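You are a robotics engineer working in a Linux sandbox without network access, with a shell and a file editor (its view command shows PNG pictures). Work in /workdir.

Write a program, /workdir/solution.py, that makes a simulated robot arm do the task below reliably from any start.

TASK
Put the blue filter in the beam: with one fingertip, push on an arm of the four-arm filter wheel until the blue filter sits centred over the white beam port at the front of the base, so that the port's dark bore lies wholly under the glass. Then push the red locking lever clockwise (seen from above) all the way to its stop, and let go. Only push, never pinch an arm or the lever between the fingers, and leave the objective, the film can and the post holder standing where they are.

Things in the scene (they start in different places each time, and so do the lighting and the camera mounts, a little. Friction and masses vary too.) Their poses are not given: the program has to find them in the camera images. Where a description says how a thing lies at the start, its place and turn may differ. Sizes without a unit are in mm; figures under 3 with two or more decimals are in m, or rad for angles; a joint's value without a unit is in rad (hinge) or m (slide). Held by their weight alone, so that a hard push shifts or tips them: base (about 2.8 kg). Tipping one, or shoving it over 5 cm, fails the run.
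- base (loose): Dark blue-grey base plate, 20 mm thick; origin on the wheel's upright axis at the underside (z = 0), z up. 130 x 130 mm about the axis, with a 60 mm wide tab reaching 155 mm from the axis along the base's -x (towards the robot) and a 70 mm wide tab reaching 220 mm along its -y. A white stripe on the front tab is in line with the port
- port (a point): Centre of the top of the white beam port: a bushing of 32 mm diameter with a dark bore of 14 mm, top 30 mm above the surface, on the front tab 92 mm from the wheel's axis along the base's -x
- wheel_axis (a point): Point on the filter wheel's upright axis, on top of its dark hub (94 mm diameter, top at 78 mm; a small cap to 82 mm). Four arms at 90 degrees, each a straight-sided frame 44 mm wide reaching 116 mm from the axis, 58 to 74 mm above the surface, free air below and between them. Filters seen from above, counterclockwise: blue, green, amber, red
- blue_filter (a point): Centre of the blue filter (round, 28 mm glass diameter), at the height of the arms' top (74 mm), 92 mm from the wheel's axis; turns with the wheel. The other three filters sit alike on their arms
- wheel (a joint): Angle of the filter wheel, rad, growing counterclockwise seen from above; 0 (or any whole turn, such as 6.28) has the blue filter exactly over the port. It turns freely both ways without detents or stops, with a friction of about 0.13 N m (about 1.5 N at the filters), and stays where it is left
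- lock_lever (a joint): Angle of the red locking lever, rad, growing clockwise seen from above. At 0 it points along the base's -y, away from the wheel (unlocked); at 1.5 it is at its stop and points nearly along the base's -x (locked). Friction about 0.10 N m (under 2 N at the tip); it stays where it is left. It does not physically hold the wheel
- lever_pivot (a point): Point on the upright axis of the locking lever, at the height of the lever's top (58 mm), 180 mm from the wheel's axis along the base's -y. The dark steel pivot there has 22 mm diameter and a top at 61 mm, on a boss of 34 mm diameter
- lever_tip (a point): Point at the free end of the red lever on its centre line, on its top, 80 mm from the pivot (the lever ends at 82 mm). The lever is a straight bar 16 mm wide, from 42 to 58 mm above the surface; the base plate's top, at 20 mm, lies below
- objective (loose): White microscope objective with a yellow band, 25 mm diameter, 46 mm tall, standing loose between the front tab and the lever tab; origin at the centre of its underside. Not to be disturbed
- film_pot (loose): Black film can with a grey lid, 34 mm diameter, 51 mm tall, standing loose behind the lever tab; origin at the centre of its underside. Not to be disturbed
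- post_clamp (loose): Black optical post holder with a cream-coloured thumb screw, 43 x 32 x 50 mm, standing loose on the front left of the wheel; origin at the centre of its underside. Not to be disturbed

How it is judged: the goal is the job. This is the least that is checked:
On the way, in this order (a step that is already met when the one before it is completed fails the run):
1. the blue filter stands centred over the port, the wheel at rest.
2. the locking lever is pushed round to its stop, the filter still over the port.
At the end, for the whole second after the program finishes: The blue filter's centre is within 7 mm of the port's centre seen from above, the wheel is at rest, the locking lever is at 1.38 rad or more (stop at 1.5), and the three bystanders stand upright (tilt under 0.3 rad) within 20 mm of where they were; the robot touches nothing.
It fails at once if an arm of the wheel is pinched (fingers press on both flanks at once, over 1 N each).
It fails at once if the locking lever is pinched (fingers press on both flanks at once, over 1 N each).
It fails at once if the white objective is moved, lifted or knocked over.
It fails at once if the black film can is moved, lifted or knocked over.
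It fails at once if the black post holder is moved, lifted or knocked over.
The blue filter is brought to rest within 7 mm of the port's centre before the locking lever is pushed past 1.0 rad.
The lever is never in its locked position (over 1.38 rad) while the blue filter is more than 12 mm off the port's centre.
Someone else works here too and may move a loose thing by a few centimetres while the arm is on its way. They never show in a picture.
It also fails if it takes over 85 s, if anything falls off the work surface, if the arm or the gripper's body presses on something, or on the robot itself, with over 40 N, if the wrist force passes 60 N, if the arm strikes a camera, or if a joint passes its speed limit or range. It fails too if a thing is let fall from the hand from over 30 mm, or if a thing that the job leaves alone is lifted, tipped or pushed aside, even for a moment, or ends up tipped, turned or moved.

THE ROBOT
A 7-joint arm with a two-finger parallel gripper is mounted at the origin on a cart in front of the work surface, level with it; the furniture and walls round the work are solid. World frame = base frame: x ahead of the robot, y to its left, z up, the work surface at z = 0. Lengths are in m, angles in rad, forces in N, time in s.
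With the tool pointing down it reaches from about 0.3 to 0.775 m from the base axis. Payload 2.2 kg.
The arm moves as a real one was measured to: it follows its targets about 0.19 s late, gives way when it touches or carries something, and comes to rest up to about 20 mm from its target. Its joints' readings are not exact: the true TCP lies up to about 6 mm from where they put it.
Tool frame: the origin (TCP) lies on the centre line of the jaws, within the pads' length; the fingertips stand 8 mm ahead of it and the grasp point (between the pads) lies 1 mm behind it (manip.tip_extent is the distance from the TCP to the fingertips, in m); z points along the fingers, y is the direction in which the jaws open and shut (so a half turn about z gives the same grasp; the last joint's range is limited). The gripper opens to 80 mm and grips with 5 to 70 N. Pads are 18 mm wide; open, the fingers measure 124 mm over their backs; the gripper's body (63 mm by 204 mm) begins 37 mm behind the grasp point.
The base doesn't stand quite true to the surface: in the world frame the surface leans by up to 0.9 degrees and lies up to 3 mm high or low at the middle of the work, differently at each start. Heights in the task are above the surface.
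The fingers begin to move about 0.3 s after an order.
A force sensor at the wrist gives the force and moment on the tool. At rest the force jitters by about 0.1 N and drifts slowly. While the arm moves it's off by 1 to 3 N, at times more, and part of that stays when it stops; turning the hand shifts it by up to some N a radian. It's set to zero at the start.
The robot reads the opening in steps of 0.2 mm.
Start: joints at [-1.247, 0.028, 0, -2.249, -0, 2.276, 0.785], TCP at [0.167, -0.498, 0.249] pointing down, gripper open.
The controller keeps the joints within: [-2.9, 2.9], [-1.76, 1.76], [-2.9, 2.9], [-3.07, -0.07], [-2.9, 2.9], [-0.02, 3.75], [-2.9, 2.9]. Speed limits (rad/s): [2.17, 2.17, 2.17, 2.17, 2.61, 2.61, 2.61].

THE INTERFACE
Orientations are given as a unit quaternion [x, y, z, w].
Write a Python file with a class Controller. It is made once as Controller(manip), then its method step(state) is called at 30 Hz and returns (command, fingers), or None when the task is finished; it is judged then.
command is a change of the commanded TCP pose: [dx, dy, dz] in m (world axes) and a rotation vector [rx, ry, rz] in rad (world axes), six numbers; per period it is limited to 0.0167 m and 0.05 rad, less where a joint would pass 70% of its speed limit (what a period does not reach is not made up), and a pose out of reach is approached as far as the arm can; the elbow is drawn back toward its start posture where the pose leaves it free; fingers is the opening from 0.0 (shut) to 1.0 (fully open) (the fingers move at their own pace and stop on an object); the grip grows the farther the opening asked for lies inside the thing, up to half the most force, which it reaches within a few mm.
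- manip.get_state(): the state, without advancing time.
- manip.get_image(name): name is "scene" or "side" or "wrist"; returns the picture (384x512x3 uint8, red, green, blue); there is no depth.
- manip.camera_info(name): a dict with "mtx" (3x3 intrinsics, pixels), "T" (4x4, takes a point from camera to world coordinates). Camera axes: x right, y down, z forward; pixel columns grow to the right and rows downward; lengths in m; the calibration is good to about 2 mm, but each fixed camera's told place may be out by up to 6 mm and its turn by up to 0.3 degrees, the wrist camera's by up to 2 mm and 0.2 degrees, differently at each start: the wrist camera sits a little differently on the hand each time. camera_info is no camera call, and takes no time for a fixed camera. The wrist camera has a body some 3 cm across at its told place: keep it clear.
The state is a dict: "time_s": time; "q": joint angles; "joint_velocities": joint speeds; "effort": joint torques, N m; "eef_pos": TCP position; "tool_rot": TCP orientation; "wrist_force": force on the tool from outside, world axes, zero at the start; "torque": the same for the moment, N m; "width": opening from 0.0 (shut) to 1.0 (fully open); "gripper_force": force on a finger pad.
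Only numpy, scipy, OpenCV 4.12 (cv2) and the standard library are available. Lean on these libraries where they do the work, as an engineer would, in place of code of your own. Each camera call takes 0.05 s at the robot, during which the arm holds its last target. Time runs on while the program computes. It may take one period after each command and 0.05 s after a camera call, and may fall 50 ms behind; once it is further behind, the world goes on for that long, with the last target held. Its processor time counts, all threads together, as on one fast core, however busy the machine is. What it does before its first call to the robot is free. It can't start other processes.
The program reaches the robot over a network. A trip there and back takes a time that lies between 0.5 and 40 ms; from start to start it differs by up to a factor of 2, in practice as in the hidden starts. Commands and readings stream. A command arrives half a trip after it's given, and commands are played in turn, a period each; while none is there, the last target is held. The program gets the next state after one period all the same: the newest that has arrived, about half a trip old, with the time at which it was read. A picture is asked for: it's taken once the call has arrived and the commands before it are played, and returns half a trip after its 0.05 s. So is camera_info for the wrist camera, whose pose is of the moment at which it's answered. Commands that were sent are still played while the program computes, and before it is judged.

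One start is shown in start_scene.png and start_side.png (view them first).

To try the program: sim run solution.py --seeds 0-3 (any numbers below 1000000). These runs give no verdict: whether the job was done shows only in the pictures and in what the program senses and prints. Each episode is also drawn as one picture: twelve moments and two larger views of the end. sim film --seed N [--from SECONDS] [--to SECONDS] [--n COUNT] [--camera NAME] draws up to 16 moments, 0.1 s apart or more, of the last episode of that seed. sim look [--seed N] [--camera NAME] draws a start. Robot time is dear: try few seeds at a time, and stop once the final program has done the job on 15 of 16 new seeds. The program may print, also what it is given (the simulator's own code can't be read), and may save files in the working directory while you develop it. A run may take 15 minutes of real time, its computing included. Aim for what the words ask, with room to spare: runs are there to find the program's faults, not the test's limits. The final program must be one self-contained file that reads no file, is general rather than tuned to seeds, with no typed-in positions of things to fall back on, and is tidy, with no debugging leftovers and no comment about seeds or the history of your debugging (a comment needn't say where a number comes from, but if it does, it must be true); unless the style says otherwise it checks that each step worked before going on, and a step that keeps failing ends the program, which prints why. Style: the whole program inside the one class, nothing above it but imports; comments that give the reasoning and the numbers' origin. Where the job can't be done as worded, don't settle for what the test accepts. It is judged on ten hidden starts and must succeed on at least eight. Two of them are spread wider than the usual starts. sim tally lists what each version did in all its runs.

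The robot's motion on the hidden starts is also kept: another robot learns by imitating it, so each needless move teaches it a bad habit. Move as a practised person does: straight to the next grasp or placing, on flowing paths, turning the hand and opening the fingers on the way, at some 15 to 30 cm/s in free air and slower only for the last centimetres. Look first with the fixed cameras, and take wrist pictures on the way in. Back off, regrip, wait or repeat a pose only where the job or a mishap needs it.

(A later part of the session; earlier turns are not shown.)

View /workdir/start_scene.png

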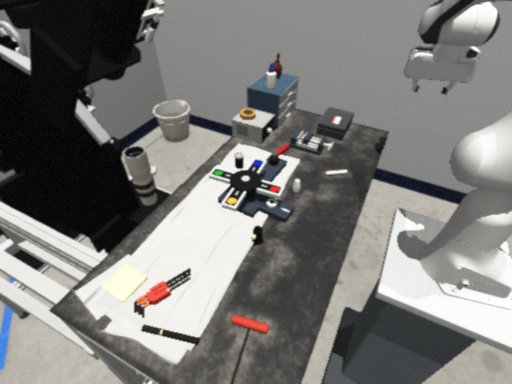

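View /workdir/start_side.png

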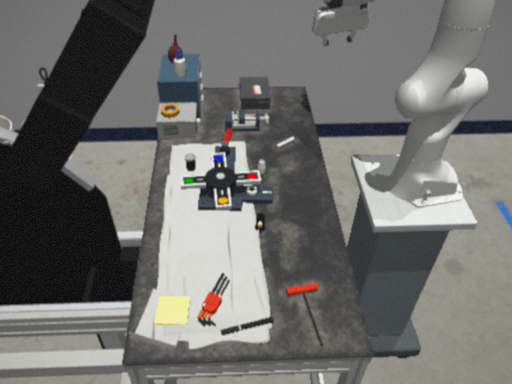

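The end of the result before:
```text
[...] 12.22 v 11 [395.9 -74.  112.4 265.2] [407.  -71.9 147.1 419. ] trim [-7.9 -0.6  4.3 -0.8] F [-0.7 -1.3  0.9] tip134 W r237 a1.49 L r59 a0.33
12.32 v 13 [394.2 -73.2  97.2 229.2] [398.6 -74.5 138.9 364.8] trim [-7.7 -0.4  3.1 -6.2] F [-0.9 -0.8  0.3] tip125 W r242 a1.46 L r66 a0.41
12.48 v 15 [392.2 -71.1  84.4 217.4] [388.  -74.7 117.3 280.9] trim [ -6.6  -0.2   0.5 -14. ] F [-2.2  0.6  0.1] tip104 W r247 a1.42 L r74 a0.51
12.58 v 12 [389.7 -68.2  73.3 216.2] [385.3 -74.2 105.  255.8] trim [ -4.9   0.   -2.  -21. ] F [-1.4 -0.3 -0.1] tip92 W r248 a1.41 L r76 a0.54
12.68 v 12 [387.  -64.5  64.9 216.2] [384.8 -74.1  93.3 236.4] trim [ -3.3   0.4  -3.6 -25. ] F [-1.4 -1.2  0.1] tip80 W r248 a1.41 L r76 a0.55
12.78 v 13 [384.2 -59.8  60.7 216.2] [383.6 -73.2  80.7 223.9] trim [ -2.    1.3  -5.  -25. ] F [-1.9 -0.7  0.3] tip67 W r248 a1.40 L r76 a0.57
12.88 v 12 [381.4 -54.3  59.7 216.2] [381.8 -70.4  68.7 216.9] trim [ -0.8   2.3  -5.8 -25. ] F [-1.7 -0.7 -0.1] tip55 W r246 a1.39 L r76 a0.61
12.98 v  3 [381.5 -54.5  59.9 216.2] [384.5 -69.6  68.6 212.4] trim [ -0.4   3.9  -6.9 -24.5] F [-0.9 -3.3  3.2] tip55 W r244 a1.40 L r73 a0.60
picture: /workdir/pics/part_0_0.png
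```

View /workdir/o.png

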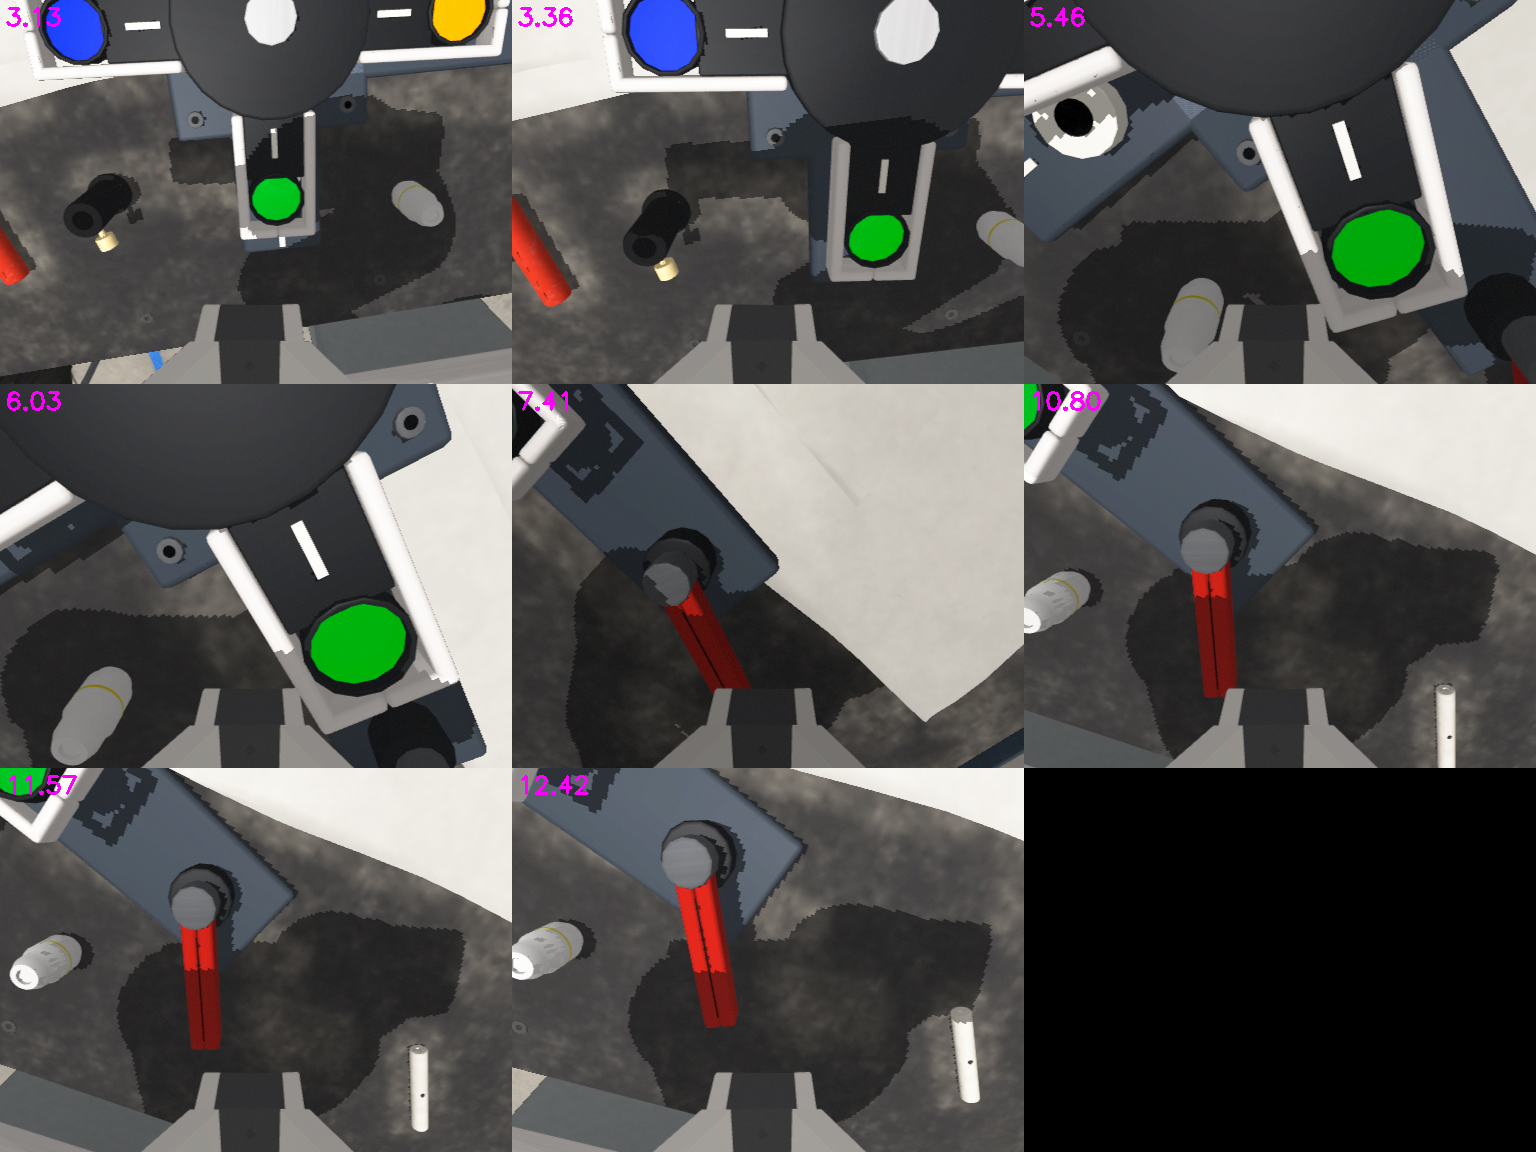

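```bash
cd /workdir; sim film --seed 0 --from 7.7 --to 9.2 --n 16 --camera wrist; cp pics/part_0_0.png a.png; ls -t pics | head -3;  sim film --seed 0 --from 7.7 --to 9.2 --n 16 --camera side; ls -t pics | head -3
```

```text
picture: /workdir/pics/part_1_0.png
part_1_0.png
part_0_0.png
film_13_0.png
picture: /workdir/pics/part_2_0.png
part_2_0.png
part_1_0.png
part_0_0.png
```

View /workdir/pics/part_1_0.png

View /workdir/pics/part_2_0.png

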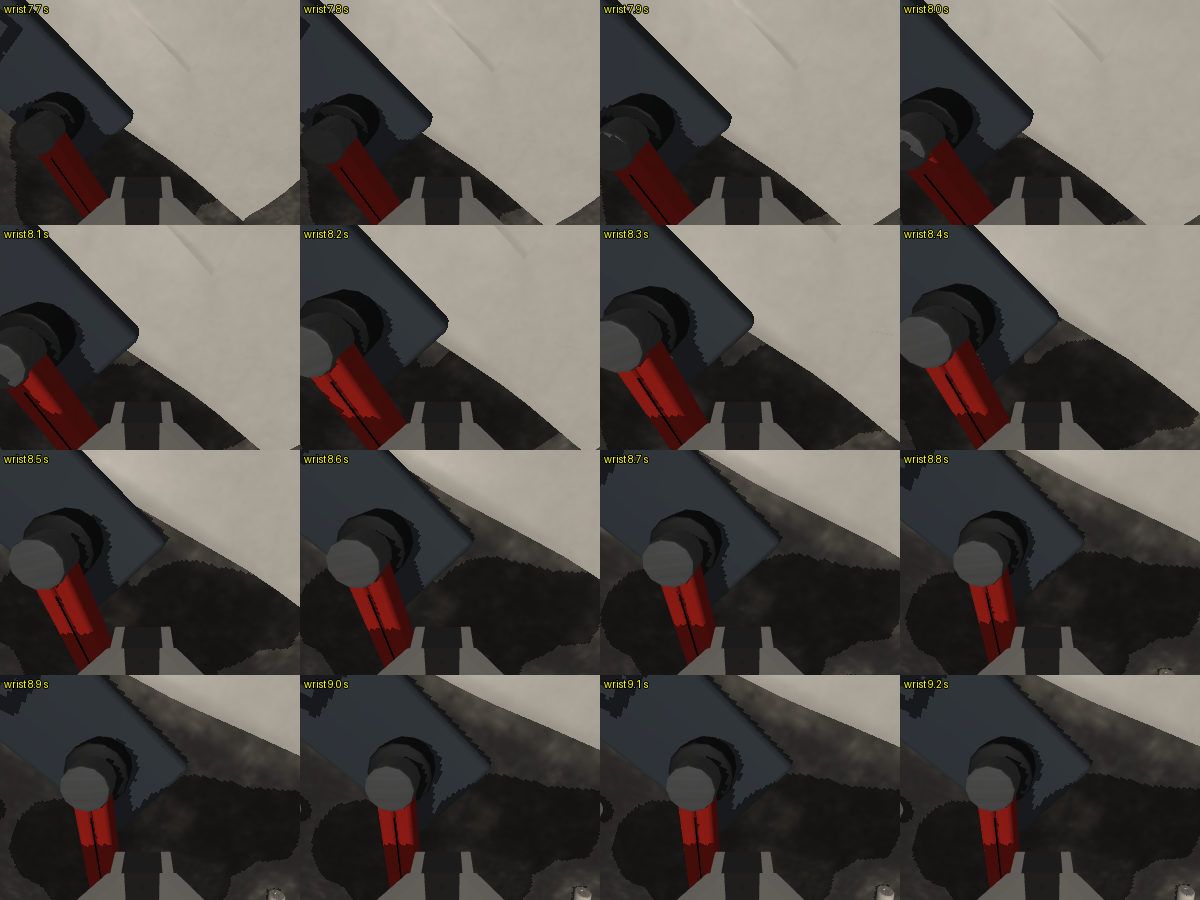

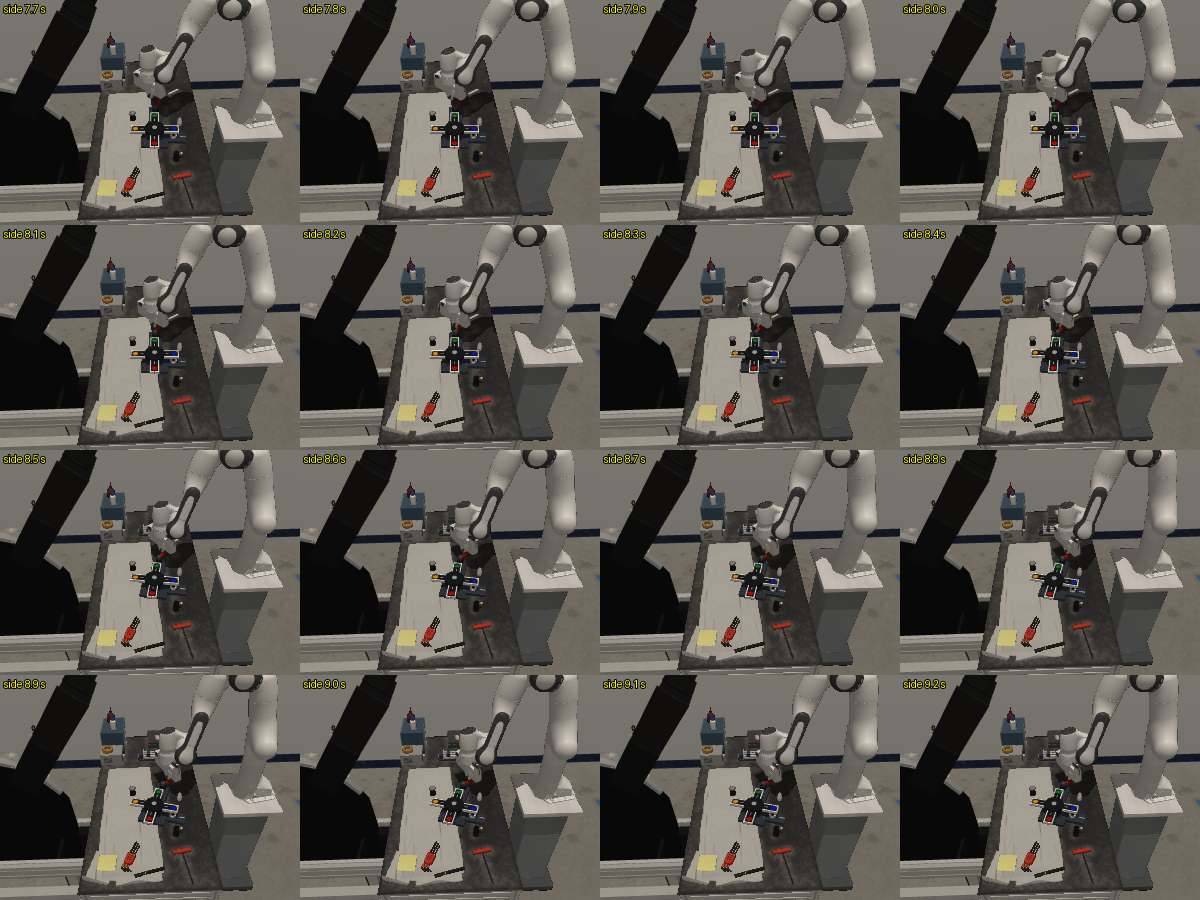

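```bash
cd /workdir; cat > kin.py <<'E'
import numpy as np,pickle
from scipy.spatial.transform import Rotation as R
A=[0,0,0,.0825,-.0825,0,.088];Dd=[.333,0,.316,0,.384,0,0];AL=np.pi/2*np.array([0,-1,1,1,-1,1,1])
def fk(q):
    T=np.eye(4);ax=[];o=[]
    for a,d,al,t in zip(A,Dd,AL,q):
        c,s,ca,sa=np.cos(t),np.sin(t),np.cos(al),np.sin(al)
        T=T@np.array([[c,-s,0,a],[s*ca,c*ca,-sa,-d*sa],[s*sa,c*sa,ca,d*ca],[0,0,0,1]]);ax.append(T[:3,2]);o.append(T[:3,3])
    p=T[:3,3]+T[:3,2]*.2104;ax=np.array(ax)
    return p,T[:3,:3]@R.from_euler('z',-np.pi/4).as_matrix(),np.vstack([np.cross(ax,p-np.array(o)).T,ax.T])
def load(name):
    log,_=pickle.load(open(f'data/{name}.pkl','rb'))
    st=[l[0] for l in log]
    S=np.array([np.r_[l[1],l[2]] if name[0]=='q' else l[1]+l[2] for l in log])
    r0=R.from_quat(st[0]['tool_rot']);x=r0.as_matrix()[:,0];y0=np.arctan2(x[1],x[0])
    Rs=R.from_euler('z',S[:,3]-y0)*r0
    return st,S,Rs
E
cat > id1.py <<'E'
from kin import *
np.set_printoptions(precision=1,suppress=True,linewidth=220)
st,S,Rs=load('r_489_142')
for i in (0,100,250):
    p,Rm,J=fk(st[i]['q']);print((p-st[i]['eef_pos'])*1e3,(R.from_matrix(Rm)*R.from_quat(st[i]['tool_rot']).inv()).as_rotvec()*1e3)
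t=np.array([s['time_s'] for s in st])
for i in range(80,300,4):
    s=st[i];k=np.searchsorted(t,t[i]-.11)
    p,Rm,J=fk(s['q']);e=np.r_[S[k,:3]-s['eef_pos'],(Rs[k]*R.from_quat(s['tool_rot']).inv()).as_rotvec()]
    print(f'{t[i]:.2f}',np.linalg.pinv(J)@e*1e3,s['joint_velocities']*100,s['q'][[2,4]]*100)
E
python3 id1.py
```

```text
[ 0.  -0.   0.8] [ 0. -0.  0.]
[0.  0.  0.8] [0. 0. 0.]
[0.  0.  0.8] [0. 0. 0.]
2.84 [-19.5 164.2  80.3  84.5 -52.8  64.6  71.7] [ 15.2  78.5  28.4  41.3 -62.6  37.1  54.8] [64.3 25.6]
2.98 [-26.2 185.6  70.3  87.5 -90.9  67.2  90.5] [ 19.5  92.1  19.2  44.9 -92.1  36.7  74.9] [67.7 15.3]
3.17 [  -2.8  196.    13.5   81.6 -146.9   59.7  128. ] [ 33.   97.4 -12.1  42.2 -97.6  31.4  82.8] [68.3 -4.4]
3.36 [  30.9  125.   -35.7   58.9 -112.    37.    97.2] [ 38.7  65.1 -40.6  29.4 -60.3  20.4  43.1] [ 63.8 -17.1]
3.49 [ 29.8  70.8 -31.8  34.3 -65.8  28.8  64.5] [ 26.8  45.  -30.7  19.5 -29.8  14.9  18.6] [ 59.  -22.7]
3.62 [ 30.4  54.4 -34.7  14.5 -58.3  39.5  60. ] [ 31.4  31.4 -37.5   6.4 -24.4  23.3  15.8] [ 54.3 -26.5]
3.76 [ 23.8  33.2 -30.7  -4.6 -44.   44.3  48.6] [ 28.   23.8 -34.8  -0.3 -14.1  22.6   8.1] [ 49.4 -29. ]
3.89 [  9.9   0.5 -20.9 -34.  -26.9  48.2  30.8] [ 18.5  13.8 -27.   -8.4  -3.1  22.2  -0.3] [ 45.2 -30.2]
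4.03 [-15.4 -35.8  -2.3 -61.9 -12.6  44.7 -18.8] [  1.1  -1.1 -12.4 -22.1   0.4  21.6  -8.1] [ 42.6 -30.3]
4.16 [-45.8 -63.2  18.5 -78.5  -2.3  36.7 -85. ] [ -5.4 -10.3  -8.6 -28.3   0.2  18.3 -58.9] [ 41.  -30.3]
4.29 [ -65.5  -76.6   29.6  -83.     5.2   26.8 -128.5] [ -19.2  -21.4    0.2  -30.7   19.    13.  -107.6] [ 40.7 -29. ]
4.42 [ -68.6  -78.    29.6  -77.9    8.6   21.1 -144.1] [ -25.8  -26.3    0.1  -29.9   25.4    7.5 -130. ] [ 40.7 -25.9]
4.56 [ -62.   -68.7   24.1  -65.     8.    17.5 -146.5] [ -28.8  -25.6   -0.1  -24.7   24.8    3.1 -135. ] [ 40.7 -22.5]
4.69 [ -51.9  -52.1   14.8  -47.8    1.4   15.8 -141.1] [ -27.5  -19.8   -0.   -16.5   18.8   -0.1 -129.2] [ 40.7 -19.6]
4.83 [ -44.1  -33.1    4.4  -28.9   -9.5   13.3 -133. ] [ -19.6  -10.2   -6.1   -6.8    8.9    0.2 -119. ] [ 40.5 -17.8]
4.96 [ -39.3  -15.7   -2.1  -10.   -18.1    8.7 -126. ] [ -13.2   -1.9  -13.5   -0.2    0.6    0.1 -111. ] [ 39.1 -17.2]
5.09 [ -33.2    3.4   -6.5   14.8  -26.5    0.9 -115.9] [ -11.1   -0.1  -14.6    3.7   -0.3    0.  -105.6] [ 37.2 -17.2]
5.22 [-23.2  25.6 -10.1  38.4 -34.2  -8.9 -95.1] [ -7.4   3.  -13.6  10.7   0.   -0.2 -93. ] [ 35.3 -17.2]
5.36 [-10.6  39.7 -12.9  51.3 -40.2 -17.5 -64.1] [ -1.9  10.8 -13.   16.8  -0.1   0.2 -70.1] [ 33.6 -17.2]
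5.56 [  6.8  32.9 -13.3  43.3 -39.3 -23.5 -18.1] [ -0.2  11.8  -6.9  14.3  -2.1  -0.2 -27.9] [ 31.3 -17.2]
5.69 [  7.9  34.9 -12.8  46.1 -41.3 -26.9 -22.8] [  0.1   9.9  -4.6  13.2  -2.4  -2.9 -32.7] [ 30.6 -17.7]
5.83 [ 14.3  30.7 -14.7  41.  -41.5 -26.   -6. ] [  2.   10.4  -5.   12.2   0.1  -0.8 -25.4] [ 30.  -17.8]
5.96 [ 19.2  22.6 -14.9  32.1 -37.6 -24.9   9.5] [  8.9   7.7  -8.9   8.   -0.   -0.  -11.4] [ 29.  -17.8]
6.12 [ 17.8  14.1 -12.3  24.4 -29.4 -23.6  13.1] [ 8.   3.1 -5.7  2.4  0.3  0.3 -1.3] [ 27.6 -17.8]
6.26 [ 14.7   5.1  -7.4  18.3 -20.6 -25.1  11.3] [ 8.5 -0.  -6.5 -0.1  0.   0.  -0.1] [ 26.8 -17.8]
6.39 [  4.6 -28.5   8.5   1.8   4.1 -40.8   0. ] [ 6.5 -0.5 -1.3  1.   5.6 -0.8 -2.1] [ 26.1 -17.7]
6.53 [ -9.9 -77.8  20.4 -12.8  28.2 -69.9 -15.7] [  5.9 -15.8  -0.    0.9  28.5 -20.3 -16.9] [ 26.1 -15.3]
6.66 [-25.8 -88.8   6.3  -4.6  34.3 -82.4 -29.2] [  0.2 -35.2  -6.6   6.3  30.7 -40.  -20. ] [ 26.  -11.1]
6.79 [-37.7 -46.2 -20.4  20.9  22.8 -68.9 -35.9] [ -2.8 -32.1 -30.6  16.   16.5 -40.4 -18. ] [23.4 -7.8]
6.92 [-38.2  11.5 -31.1  46.2  11.3 -46.7 -29.9] [-18.7  -7.  -34.4  26.2   4.3 -25.2 -17.8] [18.9 -6.5]
7.12 [-19.1  63.6 -18.   62.7   5.9 -22.5  -7.5] [-20.   19.6 -23.8  28.   -0.1  -5.3 -13. ] [12.9 -6.3]
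7.25 [-10.7  79.3 -12.2  66.1   3.4  -9.3   1.5] [ -7.2  31.1 -16.1  26.2  -0.5   0.2  -0.1] [10.5 -6.3]
7.44 [-4.9 90.1 -8.  47.8 -0.5 38.6  2.5] [ -1.5  44.4 -11.4  26.4  -0.1   7.4  -0.1] [ 7.7 -6.3]
7.58 [-1.8 58.4 -3.4 24.4 -0.6 40.3  0.8] [ 0.2 35.9 -4.7 13.5  0.1 19.6  0.2] [ 6.7 -6.3]
7.71 [-2.2 46.5 -4.8  8.6 -4.  45.9 -1.5] [ 0.2 30.8 -3.6  1.1  0.3 27.9 -0. ] [ 6.2 -6.3]
7.84 [ -6.1  14.8  -4.3 -18.   -4.1  43.6  -8.1] [-0.1 23.4 -5.  -0.1  0.2 21.2 -1.6] [ 5.6 -6.3]
7.97 [ -8.7 -27.7  -3.2 -58.5   1.   44.4  -4.2] [ -0.4   4.9  -6.3 -15.5   0.1  18.6  -0.1] [ 4.8 -6.3]
8.11 [ -0.1 -59.8  -6.2 -88.5   8.7  44.1  24.8] [ -0.   -5.9  -6.3 -28.3   8.9  20.8  -0.1] [ 4.  -5.8]
8.24 [  18.9  -82.7  -13.8 -107.6   11.4   39.1   65.3] [ -0.1 -19.6  -1.3 -36.4   9.5  22.   21.5] [ 3.4 -4.3]
8.38 [  34.1  -91.9  -15.9 -115.1   11.5   36.3   91.9] [  7.7 -28.3  -5.8 -44.2   5.6  14.8  43.6] [ 3.  -3.5]
8.51 [  41.1  -87.7  -12.3 -105.5   11.3   32.2  101.4] [ 18.6 -31.9  -7.5 -44.7   4.6  11.4  55.1] [ 2.1 -2.8]
8.64 [ 38.  -72.3  -7.5 -83.4   9.4  26.5  92.8] [ 21.2 -28.6  -4.9 -36.2   2.6   6.8  53.1] [ 1.2 -2.3]
8.78 [ 30.4 -53.6  -4.3 -59.8   7.3  22.8  77.1] [ 16.6 -19.9  -2.2 -24.5   1.4   3.6  41.2] [ 0.8 -2. ]
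8.91 [ 23.6 -38.4  -2.4 -41.4   5.5  20.5  61.1] [ 10.2 -10.   -0.9 -13.    1.    2.4  26.7] [ 0.6 -1.8]
9.04 [ 18.9 -28.2  -1.  -29.    4.3  18.9  48.2] [ 4.5 -2.3 -1.5 -4.2  0.4  1.4 13.4] [ 0.5 -1.8]
9.18 [ 17.5 -22.3   0.6 -22.2   3.5  17.9  41.1] [ 0.1 -0.1  0.  -0.2  0.6  0.1  3.2] [ 0.3 -1.7]
9.31 [ 17.9 -17.    1.1 -16.6   2.7  17.6  40. ] [-0.1 -0.1  0.2  0.1  0.4 -0.3  0.9] [ 0.3 -1.7]
9.44 [ 18.7 -11.7   1.5 -11.2   2.4  17.5  40.3] [ 0.  -0.  -0.1  0.1 -0.1  0.3  0.3] [ 0.3 -1.7]
9.57 [19.5 -6.4  1.9 -5.7  2.2 17.1 40.9] [ 0.5  0.1 -0.3  0.4 -0.2  0.2  0.6] [ 0.3 -1.7]
9.71 [20.1 -1.2  2.2 -0.3  2.  16.1 41.4] [ 0.  -0.4 -0.  -0.1 -0.   0.5  0.4] [ 0.3 -1.7]
9.84 [20.7  4.1  2.4  5.   1.8 15.4 42. ] [ 0.2  0.1 -0.1  0.1  0.   0.7  0.2] [ 0.3 -1.7]
9.97 [20.   7.3  2.2  9.4  1.9 13.3 40.9] [ 1.1 -0.1 -0.2  1.3 -0.2 -0.3  0.2] [ 0.3 -1.7]
10.11 [13.  -6.8  0.1  8.8  3.3 -3.8 31.8] [ 3.3 -0.1  0.1  4.3  1.4  0.4 -0.1] [ 0.3 -1.7]
10.24 [  5.2 -49.9  -2.1  -1.7   4.7 -45.3  21.1] [ 0.3 -4.5 -0.4  5.3  0.9  0.   0.3] [ 0.3 -1.5]
10.38 [  1.6 -94.1  -1.3 -15.9   6.2 -81.   14.8] [  0.  -24.8  -1.7   4.5   0.  -30.4   0.1] [ 0.2 -1.4]
```

```bash
cd /workdir; sed -i 's/\.2104/.2112/' kin.py; cat > id2.py <<'E'
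from kin import *
import sys
from scipy.optimize import least_squares
np.set_printoptions(precision=1,suppress=True,linewidth=220)
def prep(name,tmax=99):
    st,S,Rs=load(name);t=np.array([s['time_s'] for s in st]);n=(t<tmax).sum();st,S,Rs,t=st[:n],S[:n],Rs[:n],t[:n]
    tt=np.arange(t[0],t[-1],1/60)
    # command i is played over one period that ends at the next state's time minus any stall
    tk=np.c_[t[1:]-1/30+1e-4,t[1:]].ravel();tk=np.c_[t[1:],t[1:]+1/30-1e-3].ravel()
    tk=np.maximum.accumulate(tk)
    Sk=np.stack([S[:-1],S[1:]],1).reshape(-1,4)
    C=np.stack([np.interp(tt,tk,Sk[:,i]) for i in range(4)],1)
    q=np.array([s['q'] for s in st]);qi=np.stack([np.interp(tt,t,q[:,i]) for i in range(7)],1)
    F=[fk(x) for x in qi];J=np.array([f[2] for f in F]);P=np.array([f[0] for f in F]);Ra=R.from_matrix([f[1] for f in F])
    r0=Rs[0];rel=(Ra*(R.from_euler('z',C[:,3]-S[0,3])*r0).inv()).as_rotvec()
    act=np.c_[P,rel[:,:2],rel[:,2]+C[:,3]];cmd=np.c_[C[:,:3],0*C[:,:2],C[:,3]]
    return dict(t=tt,act=act,cmd=cmd,J=J,Ji=np.linalg.pinv(J),q=qi)
def sim(D,x,mode):
    d,c,tau=x[0],x[1:8],x[8:15]
    cmd=np.stack([np.interp(D['t']-d,D['t'],D['cmd'][:,i]) for i in range(6)],1)
    dq=np.einsum('nij,nj->ni',D['Ji'],np.diff(cmd,axis=0,prepend=cmd[:1]))
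    e=np.zeros(7);E=[]
    for u in dq:
        e=e+u
        e=e-(e-np.clip(e,-c,c))*(1/60)/(tau+1/60);E.append(e)
    return cmd-np.einsum('nij,nj->ni',D['J'],np.array(E))
if __name__=='__main__':
  Ds=[prep('q0'),prep('q1'),prep('r_489_142',8.3)]
  W=np.array([1,1,1,.1,.1,.05])*1e3
  f=lambda x:np.concatenate([((sim(D,x,0)-D['act'])*W).ravel() for D in Ds])
  r=least_squares(f,np.r_[.08,[.01]*7,[.1]*7],bounds=(0,1),loss='soft_l1',f_scale=2,x_scale=np.r_[.1,[.01]*7,[.1]*7])
  print(r.x*1e3)
  for D in Ds:
    e=(sim(D,r.x,0)-D['act'])*1e3;print(e.std(0),np.abs(e).max(0))
    e=(sim(D,np.r_[.1,[0]*7,[.11]*7],0)-D['act'])*1e3;print('   plain',e.std(0),np.abs(e).max(0))
  e=(sim(Ds[2],r.x,0)-Ds[2]['act'])*1e3
  for i in range(0,len(e),12):print(round(Ds[2]['t'][i],2),e[i])
E
python3 id2.py
```

```text
[143.7   0.    0.    0.    2.5   0.    7.9  10.8  38.4 133.7  44.6 117.2  83.9 147.8  45.6]
[1.6 1.5 2.3 5.4 6.6 7. ] [ 4.7  5.7  6.2 13.5 16.5 22.1]
   plain [ 3.7  2.9  2.8  7.4 11.3 12.7] [13.3  9.5  8.5 25.4 25.4 31.3]
[1.7 1.3 2.1 8.3 6.4 9.3] [ 6.2  6.   8.4 16.9 14.7 18.3]
   plain [ 3.   3.9  2.5  9.9 12.8 11.8] [10.6 14.2  8.  21.6 26.6 36.3]
[ 2.6  2.7  3.7  6.2 12.   9.2] [ 5.   7.   8.7 15.5 33.4 30.1]
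   plain [ 5.7  3.9  4.9 11.2 13.7 13. ] [11.4 11.9 12.1 28.1 27.8 27.9]
0.12 [ 0.  0.  0. -0.  0. -0.]
0.32 [ 0.   0.   0.  -0.  -0.   0.1]
0.52 [ 1.1  2.8  1.7 -1.8 -0.7  3.6]
0.72 [  1.1   5.3   5.6 -13.2  -8.1   2.6]
0.92 [ -2.3   2.8   3.6 -12.9 -16.4   0.4]
1.12 [ -3.4   0.8   0.5  -3.9 -12.6   3.4]
1.32 [-2.4  0.8  0.5  2.4 -5.6  3.3]
1.52 [-0.8  0.5  2.  -4.9 -4.8  2. ]
1.72 [-1.   1.3  1.9 -9.4 -3.5  5.6]
1.92 [-2.7  1.2  1.2 -8.5 -0.9  4.6]
2.12 [-2.5  0.7  0.1 -6.7 -0.2  2.6]
2.32 [-1.   1.2 -3.2  4.6 11.9 -1.5]
2.52 [-2.8  0.3 -5.6  6.1 28.5 -5.7]
2.72 [ -3.4  -3.   -4.   -3.7  26.7 -10.4]
2.92 [ -5.   -0.4  -3.6  -1.8  32.7 -16.6]
3.12 [ -2.7  -3.4  -0.7  -2.1  30.2 -27.4]
3.32 [  1.3  -5.    4.6 -12.2   8.7 -23.3]
3.52 [  2.   -1.2   7.  -15.   -5.7 -16.8]
3.72 [  2.5   0.3   6.1 -15.5  -5.6 -13.7]
3.92 [  2.2  -0.7   5.3 -14.2  -9.8  -9.3]
4.12 [  1.9  -3.3   6.5  -9.3 -11.3 -14.1]
4.32 [  0.4  -6.9   8.   -5.3 -10.5 -19.4]
4.52 [ -1.5  -5.6   6.7  -3.9 -12.5 -14.7]
4.72 [ -2.9  -4.2   4.4  -3.5 -12.7 -12.7]
4.92 [ -2.6  -5.3   3.7  -3.5 -14.3 -14.6]
5.12 [  0.1  -4.6   3.3  -1.6 -17.3 -14.4]
5.32 [ 2.6 -3.2  0.2 -3.4 -9.2 -6.3]
5.52 [ 3.9 -1.3 -0.4 -9.2 -2.3  5.1]
5.72 [  3.5   0.3  -1.  -11.6   2.3   3.1]
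5.92 [  3.8   1.2  -0.8 -14.1   3.7   8.2]
6.12 [  4.    1.7  -0.2 -12.8   4.1   6.3]
6.32 [ 4.4  1.9  0.1 -9.7  3.7  4.2]
6.52 [ 3.1  2.   5.1 -9.7 -2.8  2.9]
6.72 [ -0.5   0.2   4.7  -7.5 -10.5   4.4]
6.92 [-4.1 -3.3 -3.6  1.6  0.9 -7.4]
7.12 [ -2.5   1.4  -5.5   7.8   9.8 -12.8]
7.32 [  0.8   3.5  -0.8   7.1   6.4 -10.3]
7.52 [ 2.5  0.1  2.4  3.  -1.1 -9.8]
7.72 [ 2.5 -1.2  6.1 -0.6  1.8 -5.4]
7.92 [ 2.  -2.5  7.1 -2.8 -1.4 -4.7]
8.12 [-1.3 -1.4  7.6 -2.3 -2.3 -2.3]
```

```bash
cd /workdir; cat > id3.py <<'E'
from id2 import *
from scipy.ndimage import gaussian_filter1d as gf
Ds=[prep('q0'),prep('q1'),prep('r_489_142',8.3)]
def ik(D,k):
    q=D['q'][0].copy();q0=q.copy();R0=R.from_matrix(fk(q)[1]);out=[]
    for c in D['cmd']:
        Rt=R.from_euler('z',c[5]-D['cmd'][0,5])*R0
        for it in range(2):
            p,Rm,J=fk(q);Ji=np.linalg.pinv(J)
            q=q+Ji@np.r_[c[:3]-p,(Rt*R.from_matrix(Rm).inv()).as_rotvec()]
            if it==0:q=q+(np.eye(7)-Ji@J)@(q0-q)*k/60
        out.append(q)
    return np.array(out)
for k in (0,.5,1,2,4,8,16,30):
    print(k,[np.round((ik(D,k)[:-12]-D['q'][12:]).std(0)*1e3) for D in Ds])
D=Ds[2]
for k in (2,8):
  Q=ik(D,k);print(np.c_[D['t'][12:],Q[:-12,[0,2,4]]*100,D['q'][12:,[0,2,4]]*100][::30])
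E
python3 id3.py
```

```text
0 [array([305.,  59., 292.,  22., 213.,  37., 146.]), array([179.,  56., 202.,  26., 192.,  54., 114.]), array([307.,  82., 286.,  37., 253.,  53., 175.])]
0.5 [array([268.,  46., 257.,  21., 179.,  31., 122.]), array([129.,  35., 144.,  24., 135.,  37.,  82.]), array([208.,  52., 196.,  33., 163.,  30., 113.])]
1 [array([267.,  45., 256.,  21., 177.,  31., 121.]), array([127.,  34., 141.,  24., 133.,  36.,  80.]), array([197.,  49., 187.,  32., 151.,  28., 104.])]
2 [array([266.,  45., 256.,  21., 175.,  31., 119.]), array([128.,  33., 141.,  24., 131.,  35.,  80.]), array([199.,  49., 188.,  32., 147.,  29., 102.])]
4 [array([265.,  45., 255.,  21., 175.,  31., 119.]), array([129.,  32., 142.,  23., 131.,  35.,  80.]), array([201.,  48., 190.,  32., 147.,  29., 101.])]
8 [array([265.,  45., 255.,  21., 174.,  31., 118.]), array([129.,  32., 143.,  23., 131.,  35.,  79.]), array([203.,  48., 192.,  32., 148.,  29., 102.])]
16 [array([265.,  45., 254.,  21., 174.,  31., 118.]), array([130.,  32., 143.,  23., 131.,  35.,  79.]), array([204.,  48., 193.,  32., 149.,  30., 102.])]
30 [array([264.,  45., 254.,  21., 174.,  30., 118.]), array([130.,  32., 143.,  23., 130.,  35.,  79.]), array([205.,  48., 193.,  32., 149.,  30., 102.])]
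[[   0.3 -124.7    0.    -0.  -124.7    0.    -0. ]
 [   0.8 -119.4    5.1    0.9 -118.7    5.1    0. ]
 [   1.3 -101.4   16.     9.6  -99.    15.3    7.7]
 [   1.8  -72.8   29.5   23.1  -71.4   28.9   21.9]
 [   2.3  -46.3   48.3   35.3  -45.4   48.3   34.2]
 [   2.8  -39.9   71.    30.9  -32.3   63.6   27.1]
 [   3.3  -36.3   80.2  -21.3  -20.1   65.2  -14.5]
 [   3.8  -15.1   57.4  -40.    -4.7   47.5  -29.7]
 [   4.3  -20.    54.4  -38.4   -4.2   40.7  -28.5]
 [   4.8  -45.7   65.9  -32.2  -17.3   40.5  -17.9]
 [   5.3  -60.    66.4  -41.2  -23.    34.1  -17.2]
 [   5.8  -61.9   64.6  -49.3  -23.2   30.1  -17.8]
 [   6.3  -61.2   64.1  -51.4  -19.2   26.4  -17.8]
 [   6.8  -74.6   77.5  -25.7  -17.7   22.6   -7.5]
 [   7.3  -78.    61.3  -31.   -25.3    9.4   -6.3]
 [   7.8  -72.4   48.4  -46.4  -25.8    5.7   -6.3]]
[[   0.3 -124.7    0.    -0.  -124.7    0.    -0. ]
 [   0.8 -119.3    5.1    0.9 -118.7    5.1    0. ]
 [   1.3 -100.6   15.1    9.1  -99.    15.3    7.7]
 [   1.8  -71.3   27.8   21.8  -71.4   28.9   21.9]
 [   2.3  -45.    46.9   34.2  -45.4   48.3   34.2]
 [   2.8  -39.9   70.9   30.8  -32.3   63.6   27.1]
 [   3.3  -31.8   75.9  -19.4  -20.1   65.2  -14.5]
 [   3.8  -10.    52.8  -36.2   -4.7   47.5  -29.7]
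 [   4.3  -18.    52.6  -36.9   -4.2   40.7  -28.5]
 [   4.8  -46.4   66.5  -32.6  -17.3   40.5  -17.9]
 [   5.3  -60.4   66.8  -41.5  -23.    34.1  -17.2]
 [   5.8  -62.    64.8  -49.5  -23.2   30.1  -17.8]
 [   6.3  -61.2   64.2  -51.4  -19.2   26.4  -17.8]
 [   6.8  -72.5   75.5  -24.7  -17.7   22.6   -7.5]
 [   7.3  -76.8   60.1  -30.3  -25.3    9.4   -6.3]
 [   7.8  -73.    49.   -46.9  -25.8    5.7   -6.3]]
```

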